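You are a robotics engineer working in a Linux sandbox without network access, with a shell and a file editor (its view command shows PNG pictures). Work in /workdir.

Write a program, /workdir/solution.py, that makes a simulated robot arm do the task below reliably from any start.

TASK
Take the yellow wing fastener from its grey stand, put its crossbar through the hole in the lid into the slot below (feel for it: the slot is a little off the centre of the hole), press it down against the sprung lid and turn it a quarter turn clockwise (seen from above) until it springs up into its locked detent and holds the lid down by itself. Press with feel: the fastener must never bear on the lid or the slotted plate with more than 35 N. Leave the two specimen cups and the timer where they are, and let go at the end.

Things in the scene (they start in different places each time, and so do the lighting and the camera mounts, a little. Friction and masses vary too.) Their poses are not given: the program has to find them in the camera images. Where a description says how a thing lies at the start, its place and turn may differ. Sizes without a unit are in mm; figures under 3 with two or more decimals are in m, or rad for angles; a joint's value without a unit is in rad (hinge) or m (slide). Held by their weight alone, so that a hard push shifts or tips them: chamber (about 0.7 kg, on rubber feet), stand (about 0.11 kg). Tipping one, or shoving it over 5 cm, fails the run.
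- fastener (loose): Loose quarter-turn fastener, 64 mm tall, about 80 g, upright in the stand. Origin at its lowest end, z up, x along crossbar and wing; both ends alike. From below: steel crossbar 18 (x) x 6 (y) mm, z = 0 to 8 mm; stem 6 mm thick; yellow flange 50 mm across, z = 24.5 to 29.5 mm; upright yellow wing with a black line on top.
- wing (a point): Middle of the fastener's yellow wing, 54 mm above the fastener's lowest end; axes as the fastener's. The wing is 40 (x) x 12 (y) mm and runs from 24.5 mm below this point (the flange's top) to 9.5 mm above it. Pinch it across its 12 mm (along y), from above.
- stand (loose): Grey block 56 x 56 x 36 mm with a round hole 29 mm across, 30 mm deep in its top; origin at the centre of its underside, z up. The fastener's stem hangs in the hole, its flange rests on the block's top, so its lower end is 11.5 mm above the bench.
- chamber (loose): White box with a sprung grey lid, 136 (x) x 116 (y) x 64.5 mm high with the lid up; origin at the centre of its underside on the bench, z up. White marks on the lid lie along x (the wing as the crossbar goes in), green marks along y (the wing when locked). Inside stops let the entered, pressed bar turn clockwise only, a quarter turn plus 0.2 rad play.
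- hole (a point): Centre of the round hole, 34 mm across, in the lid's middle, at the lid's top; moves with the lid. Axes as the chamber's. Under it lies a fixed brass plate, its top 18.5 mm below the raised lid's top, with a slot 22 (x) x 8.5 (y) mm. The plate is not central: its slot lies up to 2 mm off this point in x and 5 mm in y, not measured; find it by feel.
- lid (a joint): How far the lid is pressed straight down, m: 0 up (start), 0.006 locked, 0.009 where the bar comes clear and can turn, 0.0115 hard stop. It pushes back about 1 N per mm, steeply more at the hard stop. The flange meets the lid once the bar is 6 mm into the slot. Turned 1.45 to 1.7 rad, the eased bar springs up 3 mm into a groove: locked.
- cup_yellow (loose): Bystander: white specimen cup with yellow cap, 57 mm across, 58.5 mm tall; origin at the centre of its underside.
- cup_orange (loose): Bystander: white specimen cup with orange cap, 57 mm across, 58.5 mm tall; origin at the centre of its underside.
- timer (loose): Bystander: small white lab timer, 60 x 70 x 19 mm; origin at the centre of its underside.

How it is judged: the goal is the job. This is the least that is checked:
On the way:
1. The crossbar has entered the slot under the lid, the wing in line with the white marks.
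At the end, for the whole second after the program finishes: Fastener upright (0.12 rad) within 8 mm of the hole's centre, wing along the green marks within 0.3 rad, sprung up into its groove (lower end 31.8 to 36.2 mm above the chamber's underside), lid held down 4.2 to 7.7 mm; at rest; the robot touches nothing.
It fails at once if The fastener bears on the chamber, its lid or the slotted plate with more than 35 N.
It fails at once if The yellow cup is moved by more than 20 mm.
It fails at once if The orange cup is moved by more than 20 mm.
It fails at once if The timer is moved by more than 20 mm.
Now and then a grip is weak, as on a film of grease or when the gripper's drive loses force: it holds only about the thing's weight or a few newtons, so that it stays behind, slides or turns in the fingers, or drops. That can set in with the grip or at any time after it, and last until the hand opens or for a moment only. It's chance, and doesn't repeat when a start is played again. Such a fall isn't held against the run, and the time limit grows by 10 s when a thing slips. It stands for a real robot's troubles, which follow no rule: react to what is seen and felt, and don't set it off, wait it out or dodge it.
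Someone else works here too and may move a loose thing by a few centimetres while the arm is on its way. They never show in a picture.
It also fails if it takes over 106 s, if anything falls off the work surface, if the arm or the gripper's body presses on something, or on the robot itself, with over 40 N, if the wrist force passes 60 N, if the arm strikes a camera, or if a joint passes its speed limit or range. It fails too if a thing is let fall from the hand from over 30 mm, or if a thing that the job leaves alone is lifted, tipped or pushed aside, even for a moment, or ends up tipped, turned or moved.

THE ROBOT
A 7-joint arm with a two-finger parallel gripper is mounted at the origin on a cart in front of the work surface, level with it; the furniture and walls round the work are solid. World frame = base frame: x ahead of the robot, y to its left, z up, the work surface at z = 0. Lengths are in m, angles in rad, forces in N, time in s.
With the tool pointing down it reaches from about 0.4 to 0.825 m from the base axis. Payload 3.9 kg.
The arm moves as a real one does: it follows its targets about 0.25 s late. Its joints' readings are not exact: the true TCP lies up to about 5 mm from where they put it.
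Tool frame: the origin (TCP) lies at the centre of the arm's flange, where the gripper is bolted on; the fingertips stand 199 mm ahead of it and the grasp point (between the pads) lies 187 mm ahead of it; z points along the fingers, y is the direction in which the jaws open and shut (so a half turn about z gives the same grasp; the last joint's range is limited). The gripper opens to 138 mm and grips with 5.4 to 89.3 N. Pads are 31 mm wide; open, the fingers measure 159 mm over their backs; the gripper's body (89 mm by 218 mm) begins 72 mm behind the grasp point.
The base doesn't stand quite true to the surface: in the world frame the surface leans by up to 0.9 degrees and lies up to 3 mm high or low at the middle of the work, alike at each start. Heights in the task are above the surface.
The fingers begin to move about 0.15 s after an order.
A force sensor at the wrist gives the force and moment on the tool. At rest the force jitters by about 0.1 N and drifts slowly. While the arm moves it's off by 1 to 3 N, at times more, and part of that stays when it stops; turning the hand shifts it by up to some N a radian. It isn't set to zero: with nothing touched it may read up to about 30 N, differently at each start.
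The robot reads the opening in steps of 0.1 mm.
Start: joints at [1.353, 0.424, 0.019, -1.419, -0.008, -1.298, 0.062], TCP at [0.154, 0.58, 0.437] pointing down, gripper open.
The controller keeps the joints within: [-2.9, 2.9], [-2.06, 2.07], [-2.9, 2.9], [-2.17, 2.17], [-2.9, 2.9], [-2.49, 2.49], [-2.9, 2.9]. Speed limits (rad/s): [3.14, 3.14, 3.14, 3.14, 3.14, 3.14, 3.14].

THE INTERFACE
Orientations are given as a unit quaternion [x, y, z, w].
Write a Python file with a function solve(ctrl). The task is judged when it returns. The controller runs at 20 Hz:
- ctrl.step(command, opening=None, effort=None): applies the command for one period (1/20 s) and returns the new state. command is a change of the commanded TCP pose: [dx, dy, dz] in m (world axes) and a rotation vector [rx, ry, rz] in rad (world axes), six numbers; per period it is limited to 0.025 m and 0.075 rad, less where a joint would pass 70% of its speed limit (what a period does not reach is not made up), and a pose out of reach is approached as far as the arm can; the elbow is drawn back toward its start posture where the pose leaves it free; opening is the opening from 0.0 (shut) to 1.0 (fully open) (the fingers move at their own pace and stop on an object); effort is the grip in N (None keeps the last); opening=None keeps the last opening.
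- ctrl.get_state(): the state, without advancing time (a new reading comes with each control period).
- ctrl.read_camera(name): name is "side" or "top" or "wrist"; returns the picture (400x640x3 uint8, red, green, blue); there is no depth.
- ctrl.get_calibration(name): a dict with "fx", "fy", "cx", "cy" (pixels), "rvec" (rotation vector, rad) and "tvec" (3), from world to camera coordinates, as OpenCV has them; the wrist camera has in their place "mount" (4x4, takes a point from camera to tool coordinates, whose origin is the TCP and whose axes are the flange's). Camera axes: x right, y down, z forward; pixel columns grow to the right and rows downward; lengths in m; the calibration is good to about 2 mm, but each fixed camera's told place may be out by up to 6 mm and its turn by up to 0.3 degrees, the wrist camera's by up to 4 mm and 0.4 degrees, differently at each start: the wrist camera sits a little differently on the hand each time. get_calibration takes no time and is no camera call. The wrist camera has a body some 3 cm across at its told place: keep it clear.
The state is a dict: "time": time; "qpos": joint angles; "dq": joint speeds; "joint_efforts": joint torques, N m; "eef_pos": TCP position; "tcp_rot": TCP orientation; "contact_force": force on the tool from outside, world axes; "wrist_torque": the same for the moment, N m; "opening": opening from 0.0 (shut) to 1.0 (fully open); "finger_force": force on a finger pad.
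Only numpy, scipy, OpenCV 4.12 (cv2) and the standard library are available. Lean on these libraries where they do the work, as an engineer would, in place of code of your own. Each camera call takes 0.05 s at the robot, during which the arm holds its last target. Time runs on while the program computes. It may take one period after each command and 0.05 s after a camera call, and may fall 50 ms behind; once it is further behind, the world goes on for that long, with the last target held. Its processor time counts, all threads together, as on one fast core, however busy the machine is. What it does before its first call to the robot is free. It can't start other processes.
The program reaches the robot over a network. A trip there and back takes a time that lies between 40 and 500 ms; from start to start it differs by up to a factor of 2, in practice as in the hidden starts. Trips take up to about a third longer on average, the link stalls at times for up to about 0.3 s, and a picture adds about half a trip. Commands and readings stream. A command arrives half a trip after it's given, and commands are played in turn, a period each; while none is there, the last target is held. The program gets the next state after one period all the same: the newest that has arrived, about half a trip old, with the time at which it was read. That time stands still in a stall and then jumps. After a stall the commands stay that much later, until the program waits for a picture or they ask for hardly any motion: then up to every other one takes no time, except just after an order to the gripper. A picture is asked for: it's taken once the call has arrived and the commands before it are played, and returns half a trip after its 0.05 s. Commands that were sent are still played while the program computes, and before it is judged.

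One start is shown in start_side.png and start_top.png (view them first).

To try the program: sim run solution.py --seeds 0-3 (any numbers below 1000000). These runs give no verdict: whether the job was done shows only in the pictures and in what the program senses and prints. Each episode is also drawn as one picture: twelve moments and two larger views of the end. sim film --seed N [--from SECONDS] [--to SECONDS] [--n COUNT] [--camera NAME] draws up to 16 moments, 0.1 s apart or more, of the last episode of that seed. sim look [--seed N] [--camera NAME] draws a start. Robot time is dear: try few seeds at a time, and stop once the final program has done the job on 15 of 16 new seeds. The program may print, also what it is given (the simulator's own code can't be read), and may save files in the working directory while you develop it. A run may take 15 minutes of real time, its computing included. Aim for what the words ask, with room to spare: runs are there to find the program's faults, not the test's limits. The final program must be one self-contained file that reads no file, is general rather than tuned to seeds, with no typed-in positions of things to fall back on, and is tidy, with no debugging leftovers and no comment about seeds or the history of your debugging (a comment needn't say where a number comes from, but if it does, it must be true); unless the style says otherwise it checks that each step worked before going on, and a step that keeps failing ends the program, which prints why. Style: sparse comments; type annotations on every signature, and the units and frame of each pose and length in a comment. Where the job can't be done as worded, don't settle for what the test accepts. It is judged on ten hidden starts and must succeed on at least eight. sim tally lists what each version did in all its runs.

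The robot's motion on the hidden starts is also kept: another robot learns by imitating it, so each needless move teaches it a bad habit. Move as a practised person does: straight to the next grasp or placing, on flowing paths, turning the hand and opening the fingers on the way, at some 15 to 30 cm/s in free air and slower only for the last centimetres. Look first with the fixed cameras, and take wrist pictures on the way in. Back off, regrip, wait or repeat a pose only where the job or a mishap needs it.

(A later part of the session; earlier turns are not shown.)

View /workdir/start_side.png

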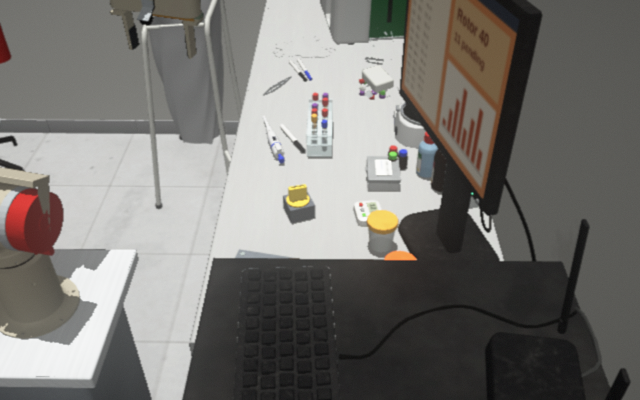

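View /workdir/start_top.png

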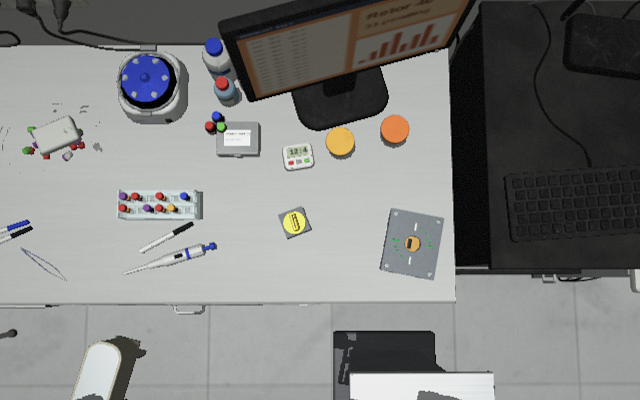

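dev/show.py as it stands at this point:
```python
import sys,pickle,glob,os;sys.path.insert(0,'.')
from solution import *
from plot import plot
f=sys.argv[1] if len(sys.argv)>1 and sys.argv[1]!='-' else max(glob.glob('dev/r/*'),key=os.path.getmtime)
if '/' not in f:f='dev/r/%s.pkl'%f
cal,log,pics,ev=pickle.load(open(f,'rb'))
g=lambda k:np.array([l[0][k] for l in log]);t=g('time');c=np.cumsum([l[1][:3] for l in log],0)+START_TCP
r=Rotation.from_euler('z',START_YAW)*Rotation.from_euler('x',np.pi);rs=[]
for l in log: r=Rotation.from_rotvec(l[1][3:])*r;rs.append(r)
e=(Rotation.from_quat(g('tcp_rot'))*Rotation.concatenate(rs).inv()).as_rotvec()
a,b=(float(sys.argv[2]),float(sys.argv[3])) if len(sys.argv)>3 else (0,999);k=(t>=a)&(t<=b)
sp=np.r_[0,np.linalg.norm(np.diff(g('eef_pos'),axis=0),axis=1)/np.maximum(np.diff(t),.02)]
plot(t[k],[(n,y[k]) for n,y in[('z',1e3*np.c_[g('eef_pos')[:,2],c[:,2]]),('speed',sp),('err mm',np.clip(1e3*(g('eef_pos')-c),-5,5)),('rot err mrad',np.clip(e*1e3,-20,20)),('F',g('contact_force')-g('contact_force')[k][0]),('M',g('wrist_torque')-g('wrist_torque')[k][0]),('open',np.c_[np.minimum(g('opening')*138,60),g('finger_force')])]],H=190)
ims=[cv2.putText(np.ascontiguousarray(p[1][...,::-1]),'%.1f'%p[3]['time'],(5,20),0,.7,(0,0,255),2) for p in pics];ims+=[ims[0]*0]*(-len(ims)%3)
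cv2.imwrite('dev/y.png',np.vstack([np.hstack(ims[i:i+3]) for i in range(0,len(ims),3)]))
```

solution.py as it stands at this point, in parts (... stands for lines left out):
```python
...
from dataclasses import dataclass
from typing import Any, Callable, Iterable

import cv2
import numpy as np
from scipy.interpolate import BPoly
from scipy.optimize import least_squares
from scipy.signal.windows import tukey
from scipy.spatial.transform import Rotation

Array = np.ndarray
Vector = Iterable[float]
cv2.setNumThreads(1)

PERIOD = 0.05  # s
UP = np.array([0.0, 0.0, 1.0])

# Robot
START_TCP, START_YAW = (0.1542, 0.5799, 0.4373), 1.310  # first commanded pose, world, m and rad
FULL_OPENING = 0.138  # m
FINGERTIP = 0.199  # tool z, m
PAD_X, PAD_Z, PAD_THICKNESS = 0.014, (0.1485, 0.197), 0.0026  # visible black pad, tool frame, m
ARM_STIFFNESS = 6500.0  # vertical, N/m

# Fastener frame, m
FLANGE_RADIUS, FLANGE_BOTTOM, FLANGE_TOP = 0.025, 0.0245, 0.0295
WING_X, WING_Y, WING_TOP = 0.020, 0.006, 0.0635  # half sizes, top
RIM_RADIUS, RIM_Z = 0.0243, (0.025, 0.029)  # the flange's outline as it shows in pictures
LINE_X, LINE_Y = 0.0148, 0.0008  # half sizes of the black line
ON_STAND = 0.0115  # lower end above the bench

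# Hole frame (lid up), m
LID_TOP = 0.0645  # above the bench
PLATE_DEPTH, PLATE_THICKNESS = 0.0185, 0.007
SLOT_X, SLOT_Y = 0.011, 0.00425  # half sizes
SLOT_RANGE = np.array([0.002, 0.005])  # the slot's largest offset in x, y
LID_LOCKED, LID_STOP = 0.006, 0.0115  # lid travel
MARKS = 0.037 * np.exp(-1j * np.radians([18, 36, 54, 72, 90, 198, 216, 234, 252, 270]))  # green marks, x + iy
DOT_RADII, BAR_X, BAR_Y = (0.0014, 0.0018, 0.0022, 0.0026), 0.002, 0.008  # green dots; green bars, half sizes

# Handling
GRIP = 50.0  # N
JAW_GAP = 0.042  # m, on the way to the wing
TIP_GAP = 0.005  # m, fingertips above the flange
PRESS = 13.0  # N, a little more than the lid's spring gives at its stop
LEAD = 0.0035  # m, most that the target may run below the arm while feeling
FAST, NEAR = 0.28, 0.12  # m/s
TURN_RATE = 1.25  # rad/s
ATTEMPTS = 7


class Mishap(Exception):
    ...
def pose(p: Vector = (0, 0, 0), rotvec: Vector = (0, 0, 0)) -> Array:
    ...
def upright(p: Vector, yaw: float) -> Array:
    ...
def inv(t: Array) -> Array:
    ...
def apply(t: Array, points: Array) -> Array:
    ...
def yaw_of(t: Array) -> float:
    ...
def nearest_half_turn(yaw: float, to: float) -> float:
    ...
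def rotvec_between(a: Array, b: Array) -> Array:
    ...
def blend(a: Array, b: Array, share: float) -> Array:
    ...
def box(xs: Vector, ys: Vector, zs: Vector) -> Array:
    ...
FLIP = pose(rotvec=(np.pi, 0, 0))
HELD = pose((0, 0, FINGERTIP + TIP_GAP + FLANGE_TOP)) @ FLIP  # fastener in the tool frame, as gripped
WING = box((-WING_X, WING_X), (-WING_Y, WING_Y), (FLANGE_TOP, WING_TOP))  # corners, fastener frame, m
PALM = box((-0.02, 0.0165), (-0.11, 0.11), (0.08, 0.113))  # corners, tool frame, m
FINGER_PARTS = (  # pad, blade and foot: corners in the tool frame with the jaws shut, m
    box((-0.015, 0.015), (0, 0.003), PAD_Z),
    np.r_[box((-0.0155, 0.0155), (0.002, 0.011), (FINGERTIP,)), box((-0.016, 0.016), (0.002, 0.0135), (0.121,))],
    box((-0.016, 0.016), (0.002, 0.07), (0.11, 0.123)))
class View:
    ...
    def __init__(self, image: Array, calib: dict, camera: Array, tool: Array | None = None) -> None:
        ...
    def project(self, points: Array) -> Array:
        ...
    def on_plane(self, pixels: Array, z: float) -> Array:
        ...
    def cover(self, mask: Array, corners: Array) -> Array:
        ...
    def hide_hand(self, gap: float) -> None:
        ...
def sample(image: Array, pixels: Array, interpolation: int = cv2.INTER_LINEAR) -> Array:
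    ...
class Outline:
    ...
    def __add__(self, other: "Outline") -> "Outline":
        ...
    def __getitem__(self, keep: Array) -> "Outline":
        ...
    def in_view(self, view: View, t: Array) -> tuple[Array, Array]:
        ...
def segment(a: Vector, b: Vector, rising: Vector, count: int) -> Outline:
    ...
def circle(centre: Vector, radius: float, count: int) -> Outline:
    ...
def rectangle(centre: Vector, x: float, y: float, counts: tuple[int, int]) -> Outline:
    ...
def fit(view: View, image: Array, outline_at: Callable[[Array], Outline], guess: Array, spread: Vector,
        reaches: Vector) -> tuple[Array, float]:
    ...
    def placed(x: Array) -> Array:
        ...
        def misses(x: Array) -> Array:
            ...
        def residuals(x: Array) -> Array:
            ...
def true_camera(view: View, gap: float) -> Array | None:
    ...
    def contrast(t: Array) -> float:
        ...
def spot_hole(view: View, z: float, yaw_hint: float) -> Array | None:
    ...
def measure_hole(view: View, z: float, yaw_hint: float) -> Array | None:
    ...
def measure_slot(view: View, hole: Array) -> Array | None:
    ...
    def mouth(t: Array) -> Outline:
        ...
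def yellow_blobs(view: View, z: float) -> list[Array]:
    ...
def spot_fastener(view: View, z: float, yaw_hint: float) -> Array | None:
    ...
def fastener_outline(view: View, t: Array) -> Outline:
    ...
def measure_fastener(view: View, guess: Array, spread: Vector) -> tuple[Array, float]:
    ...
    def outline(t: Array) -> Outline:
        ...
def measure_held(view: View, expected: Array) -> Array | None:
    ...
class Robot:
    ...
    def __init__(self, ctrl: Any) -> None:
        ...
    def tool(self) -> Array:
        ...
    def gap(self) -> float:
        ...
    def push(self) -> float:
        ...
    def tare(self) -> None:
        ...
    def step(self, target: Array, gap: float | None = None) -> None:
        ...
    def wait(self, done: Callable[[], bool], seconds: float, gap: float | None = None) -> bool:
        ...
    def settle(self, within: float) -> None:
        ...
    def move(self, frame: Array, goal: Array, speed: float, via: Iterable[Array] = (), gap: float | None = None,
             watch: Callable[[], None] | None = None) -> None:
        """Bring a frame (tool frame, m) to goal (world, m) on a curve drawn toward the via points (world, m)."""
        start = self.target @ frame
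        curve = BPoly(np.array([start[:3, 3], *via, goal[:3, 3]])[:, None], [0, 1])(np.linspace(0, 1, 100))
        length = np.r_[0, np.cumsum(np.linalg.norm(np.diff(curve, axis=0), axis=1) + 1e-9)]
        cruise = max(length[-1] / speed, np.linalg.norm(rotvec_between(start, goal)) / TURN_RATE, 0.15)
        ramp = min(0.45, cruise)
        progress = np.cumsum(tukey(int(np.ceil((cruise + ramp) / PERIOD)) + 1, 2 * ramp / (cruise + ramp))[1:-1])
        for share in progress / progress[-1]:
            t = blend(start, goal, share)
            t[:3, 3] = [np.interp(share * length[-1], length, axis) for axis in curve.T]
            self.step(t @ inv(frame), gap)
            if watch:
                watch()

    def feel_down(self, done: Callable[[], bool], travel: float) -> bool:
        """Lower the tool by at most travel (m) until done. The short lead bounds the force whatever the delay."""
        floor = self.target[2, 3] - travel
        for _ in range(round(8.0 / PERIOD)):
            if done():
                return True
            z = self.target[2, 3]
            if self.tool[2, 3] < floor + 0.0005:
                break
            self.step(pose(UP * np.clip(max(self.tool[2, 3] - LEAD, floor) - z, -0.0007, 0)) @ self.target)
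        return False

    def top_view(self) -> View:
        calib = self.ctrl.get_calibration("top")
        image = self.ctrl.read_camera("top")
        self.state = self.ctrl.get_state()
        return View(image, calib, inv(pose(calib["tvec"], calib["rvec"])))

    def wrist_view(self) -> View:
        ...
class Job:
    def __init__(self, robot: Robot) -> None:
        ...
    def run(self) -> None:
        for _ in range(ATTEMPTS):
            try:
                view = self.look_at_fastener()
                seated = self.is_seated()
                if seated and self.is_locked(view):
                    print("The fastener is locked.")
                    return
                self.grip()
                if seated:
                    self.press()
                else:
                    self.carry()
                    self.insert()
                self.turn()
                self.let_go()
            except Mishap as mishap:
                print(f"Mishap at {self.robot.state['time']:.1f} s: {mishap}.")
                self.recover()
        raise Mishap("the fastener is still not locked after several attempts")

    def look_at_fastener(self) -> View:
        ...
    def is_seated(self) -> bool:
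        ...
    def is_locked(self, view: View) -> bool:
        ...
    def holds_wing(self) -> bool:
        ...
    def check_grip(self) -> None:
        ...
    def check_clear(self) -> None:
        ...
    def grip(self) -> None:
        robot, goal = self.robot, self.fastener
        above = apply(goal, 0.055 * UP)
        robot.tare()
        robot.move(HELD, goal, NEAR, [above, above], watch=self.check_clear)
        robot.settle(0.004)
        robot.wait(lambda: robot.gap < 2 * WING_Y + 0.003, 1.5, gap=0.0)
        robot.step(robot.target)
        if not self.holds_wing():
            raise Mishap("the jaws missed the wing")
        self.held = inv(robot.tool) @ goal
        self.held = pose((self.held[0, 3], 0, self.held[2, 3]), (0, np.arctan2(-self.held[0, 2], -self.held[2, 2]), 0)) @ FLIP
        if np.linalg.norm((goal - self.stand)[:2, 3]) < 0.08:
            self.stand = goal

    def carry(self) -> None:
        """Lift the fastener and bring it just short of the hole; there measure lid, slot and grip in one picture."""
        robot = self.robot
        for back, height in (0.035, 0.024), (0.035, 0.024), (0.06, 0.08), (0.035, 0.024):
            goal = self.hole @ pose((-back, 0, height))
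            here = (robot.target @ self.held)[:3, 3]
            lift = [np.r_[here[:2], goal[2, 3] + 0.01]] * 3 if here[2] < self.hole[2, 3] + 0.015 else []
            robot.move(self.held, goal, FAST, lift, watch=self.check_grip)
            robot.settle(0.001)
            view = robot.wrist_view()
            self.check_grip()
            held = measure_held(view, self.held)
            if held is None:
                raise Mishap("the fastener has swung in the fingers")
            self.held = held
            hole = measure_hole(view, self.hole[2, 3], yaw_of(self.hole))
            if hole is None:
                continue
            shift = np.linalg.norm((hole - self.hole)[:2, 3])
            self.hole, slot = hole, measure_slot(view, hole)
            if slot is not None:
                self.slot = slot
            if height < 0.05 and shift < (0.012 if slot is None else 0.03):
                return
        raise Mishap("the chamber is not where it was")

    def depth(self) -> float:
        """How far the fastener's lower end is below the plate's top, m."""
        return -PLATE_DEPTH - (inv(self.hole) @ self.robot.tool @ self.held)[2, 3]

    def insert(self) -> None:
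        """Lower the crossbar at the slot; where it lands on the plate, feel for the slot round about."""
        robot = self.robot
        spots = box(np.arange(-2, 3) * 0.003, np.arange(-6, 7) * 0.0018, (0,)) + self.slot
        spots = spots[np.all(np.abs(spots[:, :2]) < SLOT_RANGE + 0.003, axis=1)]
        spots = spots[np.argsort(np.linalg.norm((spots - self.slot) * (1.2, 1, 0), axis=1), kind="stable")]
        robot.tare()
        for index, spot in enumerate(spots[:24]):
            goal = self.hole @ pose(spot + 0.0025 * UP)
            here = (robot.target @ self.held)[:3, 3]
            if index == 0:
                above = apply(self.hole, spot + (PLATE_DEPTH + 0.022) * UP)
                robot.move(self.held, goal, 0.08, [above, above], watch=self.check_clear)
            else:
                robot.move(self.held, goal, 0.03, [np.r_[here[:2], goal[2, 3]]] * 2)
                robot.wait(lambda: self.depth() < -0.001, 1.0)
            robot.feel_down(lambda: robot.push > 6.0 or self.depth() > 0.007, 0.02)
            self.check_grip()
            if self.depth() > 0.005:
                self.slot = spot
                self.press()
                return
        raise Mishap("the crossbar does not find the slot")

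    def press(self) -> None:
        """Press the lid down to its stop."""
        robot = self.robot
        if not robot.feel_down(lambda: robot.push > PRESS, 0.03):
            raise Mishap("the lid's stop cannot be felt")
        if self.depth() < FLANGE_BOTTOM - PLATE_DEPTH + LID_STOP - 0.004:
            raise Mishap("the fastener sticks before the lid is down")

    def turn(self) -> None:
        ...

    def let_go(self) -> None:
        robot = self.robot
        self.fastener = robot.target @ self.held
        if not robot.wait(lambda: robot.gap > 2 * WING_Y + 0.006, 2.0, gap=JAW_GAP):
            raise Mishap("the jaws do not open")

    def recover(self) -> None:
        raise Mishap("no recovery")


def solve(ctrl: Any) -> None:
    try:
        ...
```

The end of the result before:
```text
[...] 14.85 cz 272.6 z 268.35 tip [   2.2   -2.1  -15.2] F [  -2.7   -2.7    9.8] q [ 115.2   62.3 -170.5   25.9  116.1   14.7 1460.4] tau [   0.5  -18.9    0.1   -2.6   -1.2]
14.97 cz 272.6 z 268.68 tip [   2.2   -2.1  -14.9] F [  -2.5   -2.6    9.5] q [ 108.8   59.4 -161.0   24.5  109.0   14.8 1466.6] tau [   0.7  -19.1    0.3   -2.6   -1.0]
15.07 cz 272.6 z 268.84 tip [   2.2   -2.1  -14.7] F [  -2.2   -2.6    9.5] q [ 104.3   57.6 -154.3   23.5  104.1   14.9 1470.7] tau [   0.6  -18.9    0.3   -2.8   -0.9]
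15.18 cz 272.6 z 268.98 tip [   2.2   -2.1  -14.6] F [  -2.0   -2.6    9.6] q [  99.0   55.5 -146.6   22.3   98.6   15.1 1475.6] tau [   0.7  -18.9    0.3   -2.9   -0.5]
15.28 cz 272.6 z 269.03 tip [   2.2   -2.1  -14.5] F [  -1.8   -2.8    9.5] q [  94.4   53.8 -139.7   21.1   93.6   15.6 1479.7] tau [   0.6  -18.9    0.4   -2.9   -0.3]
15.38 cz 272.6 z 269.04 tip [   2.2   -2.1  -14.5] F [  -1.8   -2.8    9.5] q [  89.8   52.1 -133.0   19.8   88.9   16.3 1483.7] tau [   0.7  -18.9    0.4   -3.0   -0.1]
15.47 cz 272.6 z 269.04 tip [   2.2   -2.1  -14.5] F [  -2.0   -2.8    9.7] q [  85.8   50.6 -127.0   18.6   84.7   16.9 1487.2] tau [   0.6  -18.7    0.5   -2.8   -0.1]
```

```bash
cd /workdir; cat > dev/ed.py <<'E'
class Ed:
    def __init__(s): s.s=open('/workdir/solution.py').read()
    def rep(s,a,b):
        assert s.s.count(a)==1,(s.s.count(a),a)
        s.s=s.s.replace(a,b)
    def cut(s,a,b,new):
        i=s.s.index(a);j=s.s.index(b,i);s.s=s.s[:i]+new+s.s[j:]
    def save(s): open('/workdir/solution.py','w').write(s.s)
E
cat > dev/e1.py <<'E'
from ed import Ed
e=Ed()
e.rep("ARM_STIFFNESS = 6500.0  # vertical, N/m\n","")
e.rep("LEAD = 0.0035 ","LEAD = 0.0025 ")
e.rep("LID_LOCKED, LID_STOP = 0.006, 0.0115  # lid travel","LID_LOCKED, LID_STOP = 0.006, 0.0115  # lid travel\nLID_MET = 0.006  # the bar's depth in the slot when the flange meets the lid")
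e.rep("             watch: Callable[[], None] | None = None) -> None:","             watch: Callable[[], None] | None = None, run_up: float = 0.45) -> None:")
e.cut("        ramp = min(0.45, cruise)","        for share in progress","""        ramps = np.array([run_up, 0.45]) * min(1.0, cruise / (run_up / 2 + 0.225))  # s
        duration = cruise + ramps.sum() / 2
        times = np.linspace(0, duration, int(np.ceil(duration / PERIOD)) + 1)[1:-1]
        progress = np.cumsum(np.sin(np.pi / 2 * np.minimum(np.minimum(times / ramps[0], times[::-1] / ramps[1]), 1)) ** 2)
""")
e.rep("from scipy.signal.windows import tukey\n","")
e.cut("    def feel_down","    def top_view",'''    def shift(self, dz: float, gap: float | None = None) -> None:
        """Raise the target by dz (m) for one period."""
        self.step(pose(dz * UP) @ self.target, gap)

    def feel_down(self, done: Callable[[], bool], travel: float, free: float = 0.0) -> bool:
        """Lower the tool by at most travel (m) until done.

        Past the first free metres the target stays within LEAD of the arm, which bounds the force whatever the delay.
        """
        start = self.tool[2, 3]
        for _ in range(round(10.0 / PERIOD)):
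            if done():
                return True
            if self.tool[2, 3] < start - travel:
                break
            self.shift(np.clip(min(self.tool[2, 3] - LEAD, start - free) - self.target[2, 3], -0.0008, 0))
        return False

''')
e.rep("robot.move(self.held, goal, FAST, lift, watch=self.check_grip)","robot.move(self.held, goal, FAST, lift, watch=self.check_grip, run_up=0.9 if lift else 0.45)")
e.rep("goal = self.hole @ pose(spot + 0.0025 * UP)","goal = self.hole @ pose(spot + 0.002 * UP)")
e.rep("robot.push > 6.0 or self.depth() > 0.007, 0.02)","robot.push > 5.0 or self.depth() > 0.0025, 0.02)")
e.rep("if self.depth() > 0.005:","if self.depth() > 0.0025 and robot.push < 5.0:")
e.cut("        if not robot.feel_down(lambda: robot.push > PRESS","    def recover",'''        if not robot.feel_down(lambda: robot.push > PRESS, 0.03, free=LID_MET + LID_STOP - self.depth()):
            raise Mishap("the lid's stop cannot be felt")
        if self.depth() < LID_MET + LID_STOP - 0.004:
            raise Mishap("the fastener sticks before the lid is down")

    def turn(self) -> None:
        """Turn the pressed fastener onto the green marks and ease it up into the groove."""
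        robot = self.robot
        stop = robot.tool[2, 3]  # world z of the tool with the lid on its stop, m
        robot.shift(stop - 0.0008 - robot.target[2, 3])
        start = robot.target @ self.held
        angle = nearest_half_turn(yaw_of(self.hole) - np.pi / 2 - yaw_of(start), -np.pi / 4)
        robot.move(self.held, start @ upright(0.0015 * UP, angle), NEAR)
        # Ease off at once: as the turn ends the shoulder reverses, and its friction would bear down on the stop.
        while robot.tool[2, 3] < stop + 0.003 and robot.push > 1.0 and robot.target[2, 3] < stop + 0.012:
            robot.shift(0.001 if robot.target[2, 3] < stop + 0.005 else 0.0004)
        self.fastener = robot.tool @ self.held

    def let_go(self) -> None:
        if not self.robot.wait(lambda: self.robot.gap > 2 * WING_Y + 0.004, 2.0, gap=JAW_GAP):
            raise Mishap("the jaws do not open")

''')
e.save()
E
python3 dev/e1.py; sim run dev/rec.py --seeds 3; python3 dev/show.py
```

View /workdir/dev/z.png

```text
seed 3: ran (55.77 s)
  peaks (forces smoothed over 0.04 s; joint_speed as a share of its limit): {'wrist_N': 12.76, 'joint_speed': 0.24}; upsets: ['chamber was moved 25 mm at 2.3 s']
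  printed:
     look_at_fastener 0.2-3.0 [ 466.4  317.5   15.4  -11.1    4.3 -232.4] was [ 468.8  303.2 -209.4] mount [-0.9 -0.6  2.2 -2.5  2.5 -4.6]
     grip 3.0-4.9 held [ 0.3 -0.   1.6 -0.  -1.6 -0. ] hole [431.8  42.2  64.5  58.8] slot [0. 0.]
     carry 4.9-9.0 held [ 0.4  0.   0.7  2.1 -0.2  3. ] hole [419.6  72.2  70.7  -1.7  -1.5  66.7] slot [-1.9  4. ]
     insert 9.0-54.3 
    Mishap at 54.3 s: the crossbar does not find the slot.
     recover 54.3-54.3 
    Giving up: no recovery.
     log /workdir/dev/r/2179468.pkl
seed 3 drawn, picture: /workdir/pics/film_5_3.png
1 run
```

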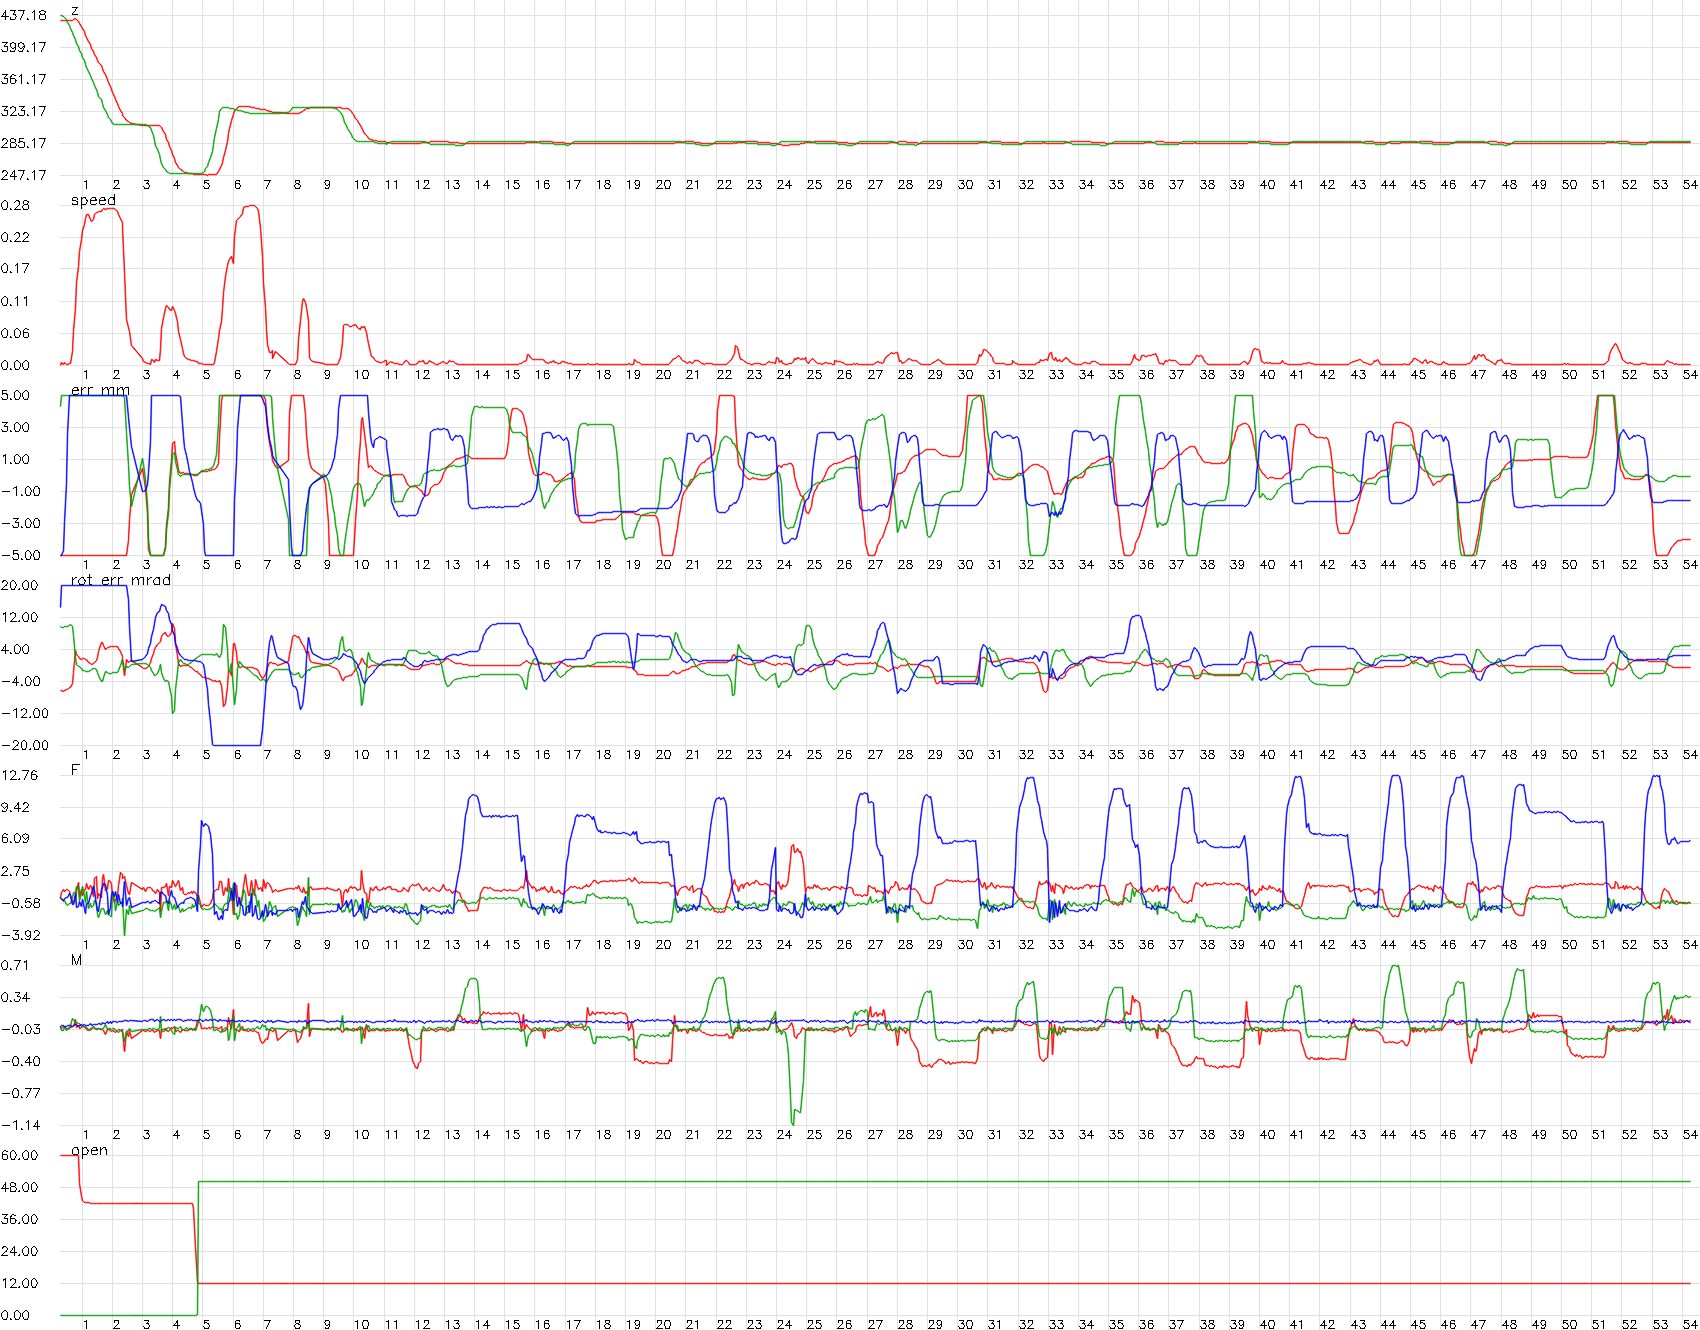

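```bash
cd /workdir; cat > dev/e2.py <<'E'
from ed import Ed
e=Ed()
e.rep("RIM_RADIUS, RIM_Z = 0.0243","RIM_RADIUS, RIM_Z = 0.0244")
e.rep("LINE_X, LINE_Y = 0.0148","LINE_X, LINE_Y = 0.0149")
e.cut("    def feel_down","    def top_view",'''    def feel_down(self, done: Callable[[], bool], floor: float, free_to: float = np.inf) -> bool:
        """Lower the tool until done, at most to floor (world z, m).

        Below free_to (world z, m) the target stays within LEAD of the arm, which bounds the force whatever the delay.
        """
        for _ in range(round(10.0 / PERIOD)):
            if done() or self.tool[2, 3] < floor:
                break
            self.shift(np.clip(min(self.tool[2, 3] - LEAD, free_to) - self.target[2, 3], -0.0008, 0))
        return done()

    def unload(self) -> None:
        """Rise until the tool is clear of what it pressed on."""
        start = self.tool[2, 3]
        while self.tool[2, 3] < start + 0.001 and self.target[2, 3] < start + 0.012:
            self.shift(0.002 if self.target[2, 3] < start + 0.004 else 0.0004)

''')
e.cut("    def insert(self)","    def turn",'''    def tool_height(self, depth: float) -> float:
        """World z (m) of the tool when the fastener's lower end is at this depth (m)."""
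        return self.robot.tool[2, 3] + self.depth() - depth

    def insert(self) -> None:
        """Lower the crossbar at the slot; if it lands on the plate, feel for the slot round about."""
        robot = self.robot
        spots = box(np.arange(-2, 3) * 0.003, np.arange(-6, 7) * 0.0018, (0,)) + self.slot
        spots = spots[np.all(np.abs(spots[:, :2]) < SLOT_RANGE + 0.003, axis=1)]
        spots = spots[np.argsort(np.linalg.norm((spots - self.slot) * (1.3, 1, 0), axis=1), kind="stable")]
        robot.tare()
        for index, spot in enumerate(spots[:15]):
            goal = self.hole @ pose(spot + 0.002 * UP)
            if index == 0:
                above = apply(self.hole, spot + (PLATE_DEPTH + 0.022) * UP)
                robot.move(self.held, goal, 0.08, [above, above], watch=self.check_clear)
            else:
                robot.move(self.held, goal, 0.03)
                robot.settle(0.0007)
            robot.feel_down(lambda: robot.push > 6.0 or self.depth() > 0.0025, self.tool_height(0.004))
            self.check_grip()
            if self.depth() > 0.0025:
                self.slot = spot
                return
            if self.depth() < -0.005:
                raise Mishap("the fastener lands above the plate")
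            robot.unload()
        raise Mishap("the crossbar does not find the slot")

    def press(self) -> None:
        """Press the lid down to its stop."""
        robot, stop = self.robot, self.tool_height(LID_MET + LID_STOP)
        if not robot.feel_down(lambda: robot.push > PRESS, stop - TIP_GAP - 0.008, free_to=stop):
            raise Mishap("the lid's stop cannot be felt")
        if robot.tool[2, 3] > stop + 0.004:
            raise Mishap("the fastener sticks before the lid is down")

''')
e.rep('''                if seated:
                    self.press()
                else:
                    self.carry()
                    self.insert()
''','''                if not seated:
                    self.carry()
                    self.insert()
                self.press()
''')
e.cut("        robot.wait(lambda: robot.gap < 2 * WING_Y + 0.003","        if not self.holds_wing():",'''        robot.step(robot.target, gap=0.0)
        if not self.is_seated():
            self.follow_chamber()
        robot.wait(lambda: robot.state["finger_force"] > 1.0 or robot.gap < 2 * WING_Y + 0.0005, 1.5)
''')
e.rep("    def carry(self)",'''    def follow_chamber(self) -> None:
        """See with the top camera whether the chamber has been moved."""
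        seen = spot_hole(self.robot.top_view(), LID_TOP, yaw_of(self.hole))
        if seen is not None and np.linalg.norm((seen - self.hole)[:2, 3]) > 0.012:
            self.hole = upright((*seen[:2, 3], self.hole[2, 3]), yaw_of(seen))

    def carry(self)''')
e.rep("shift < (0.012 if slot is None else 0.03)","shift < (0.012 if slot is None else 0.04)")
e.save()
E
python3 dev/e2.py; sim run dev/rec.py --seeds 3; python3 dev/show.py
```

View /workdir/dev/z.png

View /workdir/dev/y.png

```text
seed 3: ran (18.27 s)
  peaks (forces smoothed over 0.04 s; joint_speed as a share of its limit): {'wrist_N': 20.12, 'joint_speed': 0.33}; upsets: ['chamber was moved 25 mm at 2.3 s']
  printed:
     look_at_fastener 0.2-3.0 [ 466.2  317.6   14.4  -11.7    3.3 -232.5] was [ 468.8  303.2 -209.4] mount [-0.9 -0.6  2.2 -2.5  2.5 -4.6]
     grip 3.0-4.8 held [ 0.2 -0.   1.2 -0.  -1.  -0. ] hole [419.1  63.4  64.5  59.2] slot [0. 0.]
     carry 4.8-7.8 held [ 0.3  0.   0.8  1.  -0.2  1.7] hole [419.7  72.3  70.8  -2.5   0.6  66.4] slot [-1.8  4.1]
     insert 7.8-10.6 
     press 10.6-12.4 depth 17.8 push 13.0
     turn 12.4-15.2 depth 14.5 push 8.5
     look_at_fastener 15.6-16.9 [  416.2    75.8    40.1   -10.8    -2.3 -1492.1] was [ 466.2  317.6 -232.5] mount [-0.9 -0.6  2.2 -2.5  2.5 -4.6]
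    The lid is held down 6.2 mm, the wing is +0.01 rad off the green marks.
    The fastener is locked.
     log /workdir/dev/r/2180605.pkl
seed 3 drawn, picture: /workdir/pics/film_6_3.png
1 run
```

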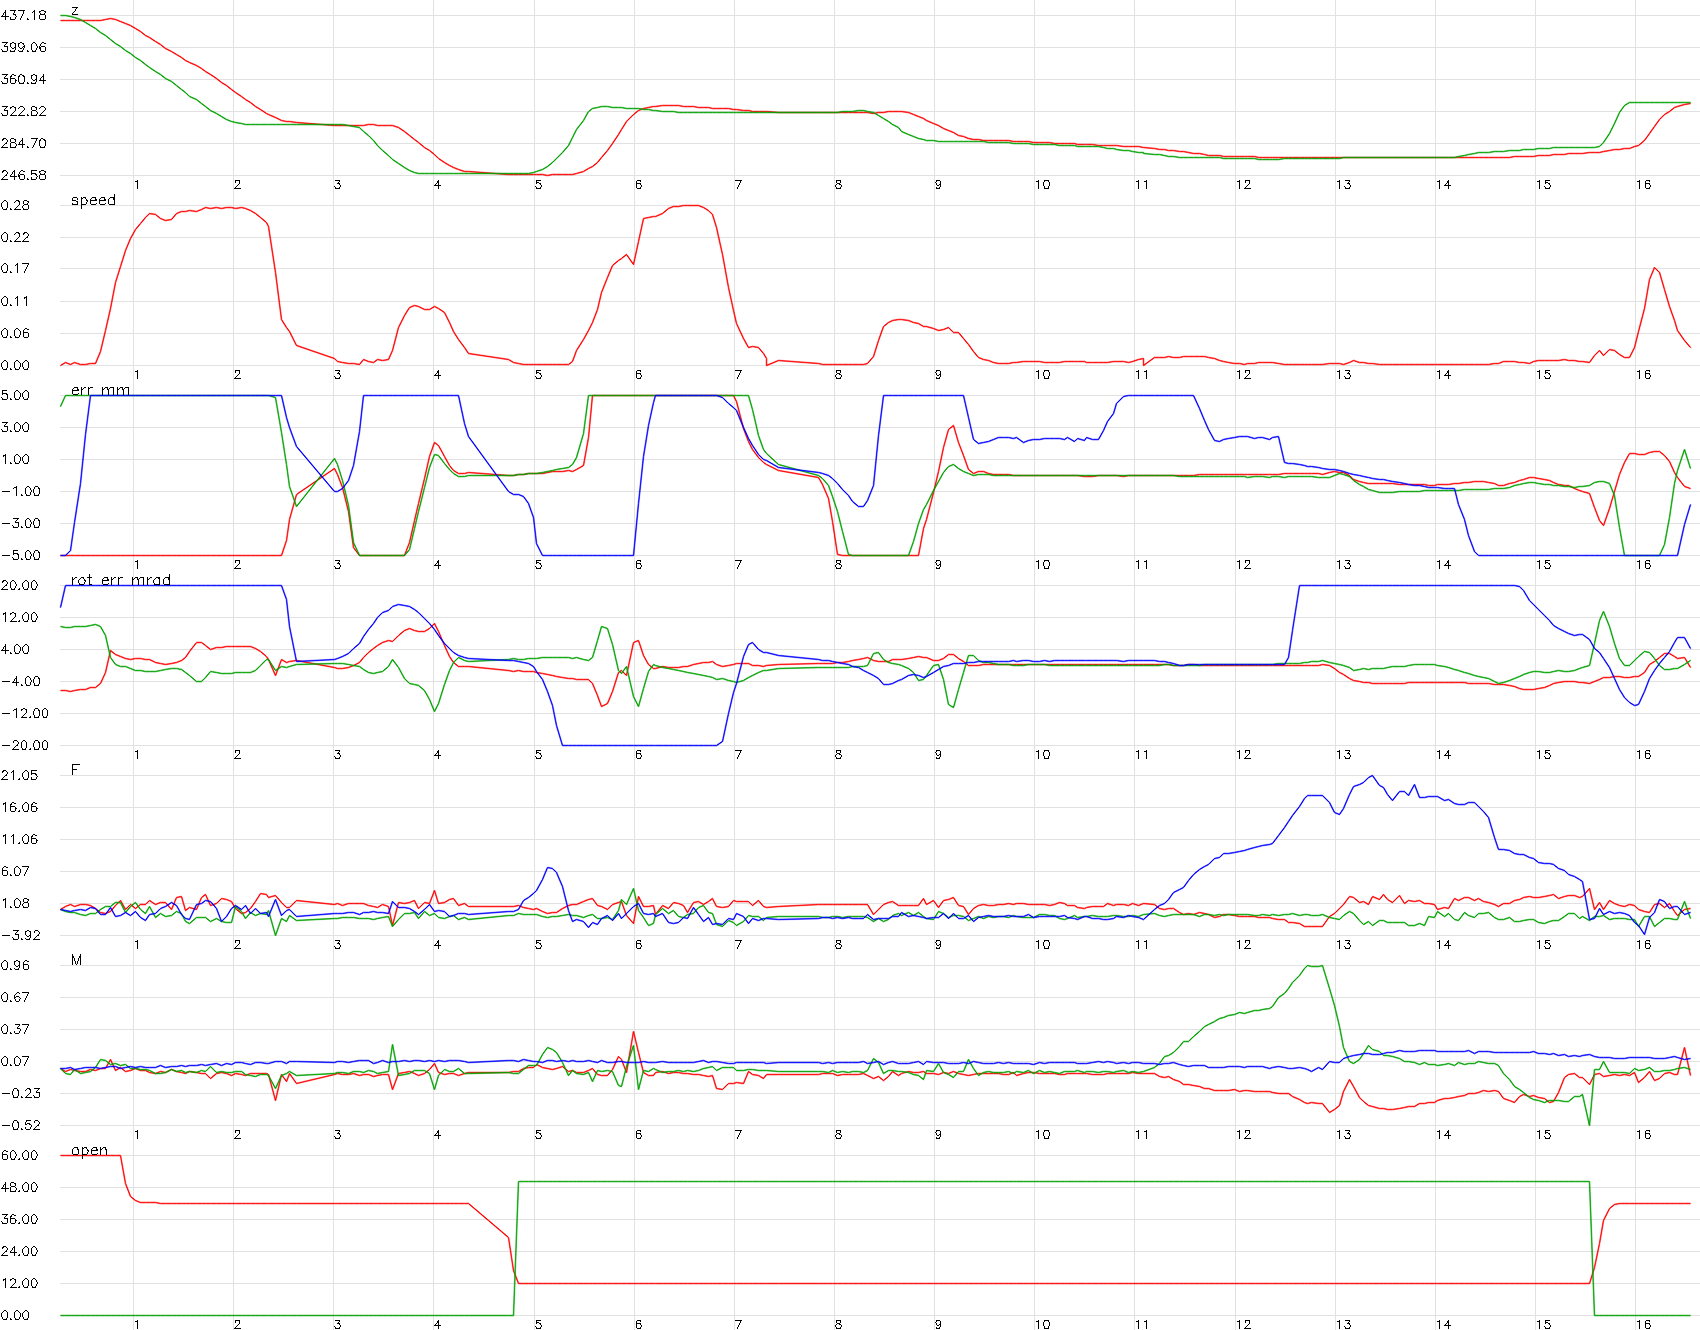

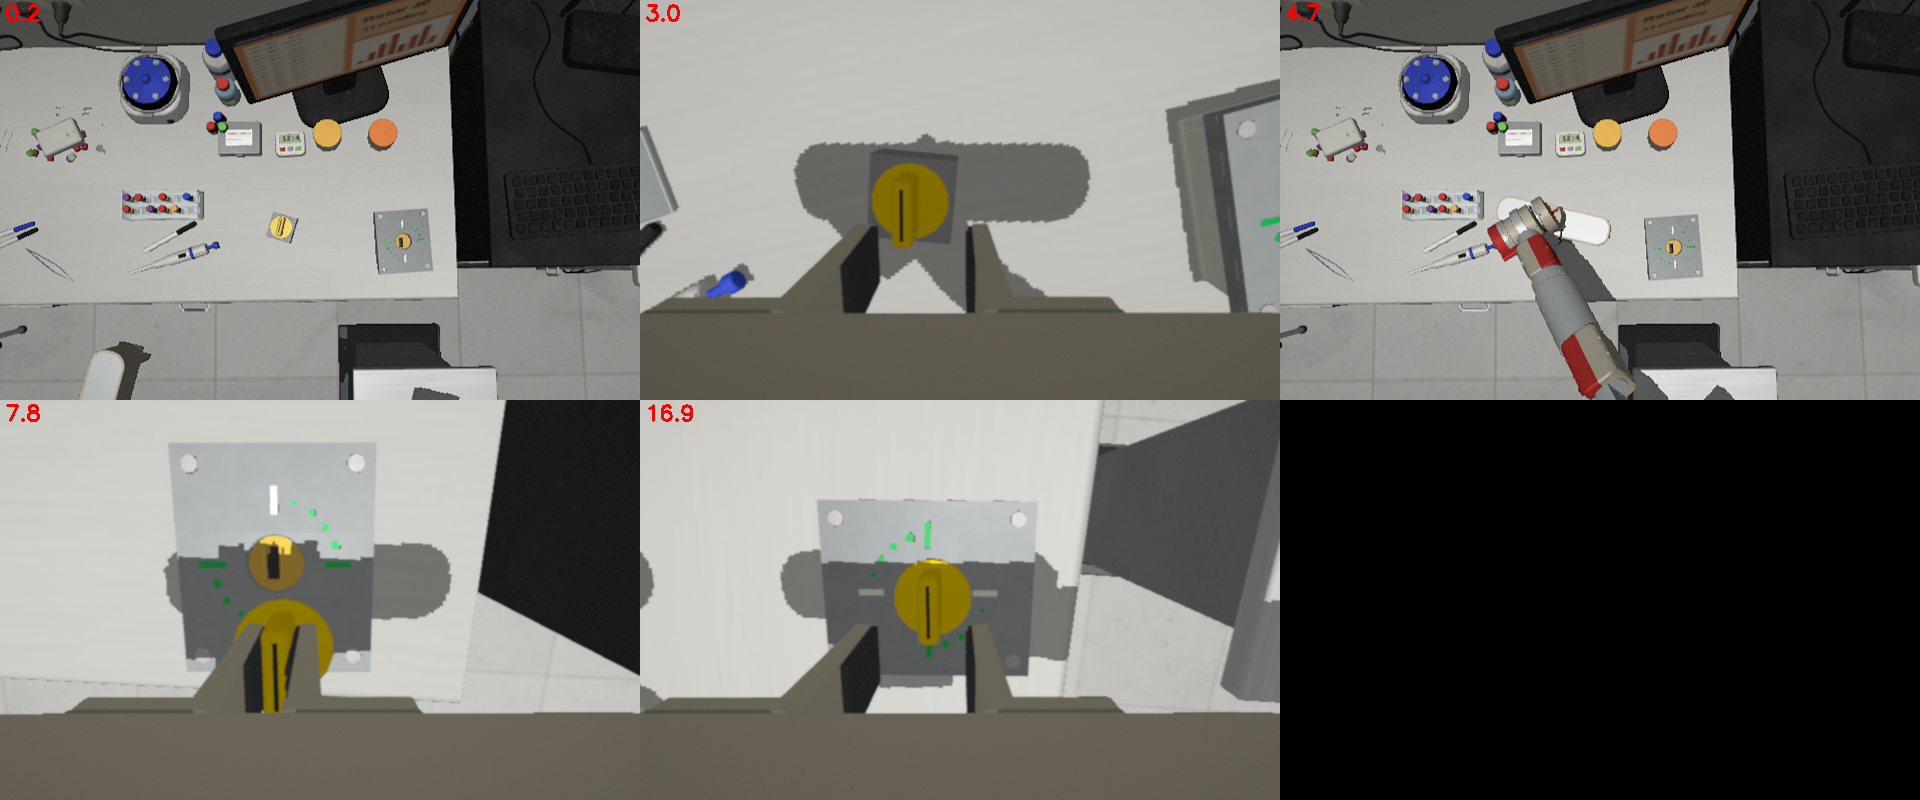

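```bash
cd /workdir; sim run dev/rec.py --seeds 4-11 | grep -v drawn
```

```text
seed 4: ran (16.82 s)
  peaks (forces smoothed over 0.04 s; joint_speed as a share of its limit): {'wrist_N': 18.82, 'joint_speed': 0.34}
  printed:
     look_at_fastener 0.1-2.6 [452.  358.9  12.5  -6.2  13.8 892.1] was [449.5 356.1 890.1] mount [-1.8 -0.4 -1.8 -1.   2.2  2.5]
     grip 2.6-4.5 held [-0.  -0.   0.  -0.   0.3  0. ] hole [ 453.8  114.    64.5 -298. ] slot [0. 0.]
     carry 4.5-7.0 held [0.  0.2 0.  1.4 4.9 0.8] hole [ 460.   116.4   68.8   -2.3    0.3 -285.9] slot [-0.1  4.1]
     insert 7.0-9.6 
     press 9.6-11.4 depth 17.6 push 14.1
     turn 11.4-14.0 depth 14.3 push 7.5
     look_at_fastener 14.3-15.5 [  459.8   118.6    37.6   -10.2    -1.8 -1848. ] was [452.  358.9 892.1] mount [-1.8 -0.4 -1.8 -1.   2.2  2.5]
    The lid is held down 5.8 mm, the wing is +0.01 rad off the green marks.
    The fastener is locked.
     log /workdir/dev/r/2181442.pkl
seed 5: ran (16.64 s)
  peaks (forces smoothed over 0.04 s; joint_speed as a share of its limit): {'wrist_N': 20.77, 'joint_speed': 0.33}
  printed:
     look_at_fastener 0.2-2.5 [371.1 391.4  13.4  -7.8  10.1 785.4] was [375.6 382.1 785.4] mount [-3.9 -1.3 -0.7 -1.5  2.7 -6.3]
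     grip 2.5-4.2 held [-0.1  0.  -0.2 -0.   0.4  0. ] hole [ 398.7  183.6   64.5 -156.4] slot [0. 0.]
     carry 4.2-6.7 held [-0.3  0.  -0.3  1.3  0.8  0.9] hole [ 399.5  186.6   68.9   -3.3   -0.6 -142.6] slot [-2.2  4.1]
     insert 6.7-9.3 
     press 9.3-11.0 depth 17.5 push 14.1
     turn 11.0-13.6 depth 14.2 push 7.5
     look_at_fastener 14.0-15.3 [  398.7   189.4    37.8   -15.     -2.4 -1706.8] was [371.1 391.4 785.4] mount [-3.9 -1.3 -0.7 -1.5  2.7 -6.3]
    The lid is held down 5.7 mm, the wing is +0.01 rad off the green marks.
    The fastener is locked.
     log /workdir/dev/r/2181464.pkl
seed 6: ran (19.17 s)
  peaks (forces smoothed over 0.04 s; joint_speed as a share of its limit): {'wrist_N': 17.52, 'joint_speed': 0.34}
  printed:
     look_at_fastener 0.2-3.3 [529.  325.1  13.4 -10.3   9.2  89.7] was [527.5 313.5  52.4] mount [-0.3 -1.9  3.7 -3.7  1.6 -0.4]
     grip 3.3-5.2 held [ 0.1 -0.   0.6  0.  -0.7 -0. ] hole [516.2  45.1  64.5 -83.8] slot [0. 0.]
     carry 5.2-7.8 held [ 0.8 -0.1  0.5 -0.  -0.9  1.2] hole [515.5  51.3  70.   -5.8   0.7 -80.7] slot [1.6 4.5]
     insert 7.8-10.6 
     press 10.6-12.9 depth 17.6 push 13.6
     turn 12.9-15.7 depth 14.8 push 8.0
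     look_at_fastener 16.2-17.8 [  515.2    54.8    38.6   -10.8     0.5 -1652.4] was [529.  325.1  89.7] mount [-0.3 -1.9  3.7 -3.7  1.6 -0.4]
    The lid is held down 6.7 mm, the wing is +0.00 rad off the green marks.
    The fastener is locked.
     log /workdir/dev/r/2181532.pkl
seed 7: ran (17.91 s)
  peaks (forces smoothed over 0.04 s; joint_speed as a share of its limit): {'wrist_N': 16.99, 'joint_speed': 0.34}
  printed:
     look_at_fastener 0.2-2.9 [447.3 346.4  15.  -10.6   8.8 -58.3] was [452.4 336.6   0. ] mount [-0.7  1.2  1.4  1.3  4.4 -0.7]
     grip 2.9-4.7 held [ 0.2 -0.   0.7 -0.  -0.7 -0. ] hole [ 502.5   80.9   64.5 -188.6] slot [0. 0.]
     carry 4.7-7.2 held [ 1.4 -0.1 -0.1  0.8 -1.8  1.4] hole [ 500.8   83.8   70.    -2.6    0.4 -183.3] slot [-1.1  4.7]
     insert 7.2-9.8 
     press 9.8-11.7 depth 17.3 push 13.6
     turn 11.7-14.4 depth 14.5 push 7.3
     look_at_fastener 15.0-16.6 [  499.2    89.1    39.     -6.9     1.8 -1750.3] was [447.3 346.4 -58.3] mount [-0.7  1.2  1.4  1.3  4.4 -0.7]
    The lid is held down 6.6 mm, the wing is -0.00 rad off the green marks.
    The fastener is locked.
     log /workdir/dev/r/2181521.pkl
seed 8: ran (7.52 s)
  peaks (forces smoothed over 0.04 s; joint_speed as a share of its limit): {'wrist_N': 4.72, 'joint_speed': 0.18}
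  printed:
     look_at_fastener 0.2-3.4 [ 546.   324.8   14.5  -13.1    3.6 -255.4] was [ 545.4  312.2 -261.8] mount [ 0.4  1.   1.5 -1.8  1.1 -4.1]
     grip 3.4-5.2 held [ 0.2 -0.   0.9  0.  -0.9 -0. ] hole [535.7 102.   64.5 205.4] slot [0. 0.]
     carry 5.2-6.1 held [ 0.2 -0.   0.9  0.  -0.9 -0. ] hole [535.7 102.   64.5   0.    0.  205.4] slot [0. 0.]
    Mishap at 6.1 s: the fastener slipped out of the fingers.
     recover 6.1-6.1 
    Giving up: no recovery.
     log /workdir/dev/r/2182072.pkl
seed 9: ran (17.98 s)
  peaks (forces smoothed over 0.04 s; joint_speed as a share of its limit): {'wrist_N': 18.2, 'joint_speed': 0.34}; upsets: ['chamber was moved 22 mm at 6.0 s']
  printed:
     look_at_fastener 0.2-2.6 [493.8 428.3  11.   -7.    6.8 215.4] was [502.1 418.8 209.4] mount [-1.  -1.5  2.4  2.6 -0.   3.8]
     grip 2.6-4.3 held [ 0.1 -0.   0.2 -0.  -0.3 -0. ] hole [496.  101.4  64.5 192.2] slot [0. 0.]
     carry 4.3-8.2 held [-0.5  0.4  0.5  2.3 10.3 -1.6] hole [470.2  92.   69.5  -2.1  -0.3 194.6] slot [0.5 4.9]
     insert 8.2-10.8 
     press 10.8-12.6 depth 18.1 push 13.6
     turn 12.6-15.2 depth 14.7 push 7.9
     look_at_fastener 15.5-16.6 [  468.9    95.2    39.     -8.9    -2.4 -1372.9] was [493.8 428.3 215.4] mount [-1.  -1.5  2.4  2.6 -0.   3.8]
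    The lid is held down 6.1 mm, the wing is +0.00 rad off the green marks.
    The fastener is locked.
     log /workdir/dev/r/2182128.pkl
seed 10: ran (18.37 s)
  peaks (forces smoothed over 0.04 s; joint_speed as a share of its limit): {'wrist_N': 16.95, 'joint_speed': 0.34}
  printed:
     look_at_fastener 0.2-2.8 [502.6 395.   14.1  -6.    4.5 571.3] was [501.2 393.2 523.6] mount [ 1.4  1.8 -1.5 -4.1  3.3  1.9]
     grip 2.8-4.6 held [ 0.1 -0.   0.1  0.  -0.2 -0. ] hole [ 517.1   67.    64.5 -245.2] slot [0. 0.]
     carry 4.6-7.7 held [ 0.3 -0.1 -0.9  1.   0.  -0.6] hole [ 518.1   67.8   70.3   -4.2   -0.8 -242. ] slot [-0.2  3.7]
     insert 7.7-10.3 
     press 10.3-12.5 depth 17.6 push 13.0
     turn 12.5-15.2 depth 14.4 push 7.5
     look_at_fastener 15.7-17.0 [  519.2    69.3    39.7   -13.7    -5.  -1805.9] was [502.6 395.  571.3] mount [ 1.4  1.8 -1.5 -4.1  3.3  1.9]
    The lid is held down 6.8 mm, the wing is +0.01 rad off the green marks.
    The fastener is locked.
     log /workdir/dev/r/2182180.pkl
seed 11: ran (18.14 s)
  peaks (forces smoothed over 0.04 s; joint_speed as a share of its limit): {'wrist_N': 15.86, 'joint_speed': 0.34}
  printed:
     look_at_fastener 0.2-3.0 [552.2 281.7  15.  -12.2   0.9 -78.2] was [544.8 278.4   0. ] mount [ 2.3 -1.  -0.8  1.5  2.  -0.7]
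     grip 3.0-5.2 held [ 0.4 -0.   2.   0.  -2.3 -0. ] hole [ 550.1   36.7   64.5 -326.7] slot [0. 0.]
     carry 5.2-7.7 held [ 0.2 -0.1  1.   0.   3.6 -0.2] hole [ 558.2   40.6   69.5   -4.1    0.4 -325.3] slot [-1.7  4.9]
     insert 7.7-10.3 
     press 10.3-12.4 depth 16.8 push 13.5
     turn 12.4-15.2 depth 13.4 push 7.8
     look_at_fastener 15.6-16.8 [  558.8    44.2    39.2   -17.3    -1.8 -1886.8] was [552.2 281.7 -78.2] mount [ 2.3 -1.  -0.8  1.5  2.  -0.7]
    The lid is held down 5.9 mm, the wing is +0.01 rad off the green marks.
    The fastener is locked.
     log /workdir/dev/r/2182219.pkl
8 run
```

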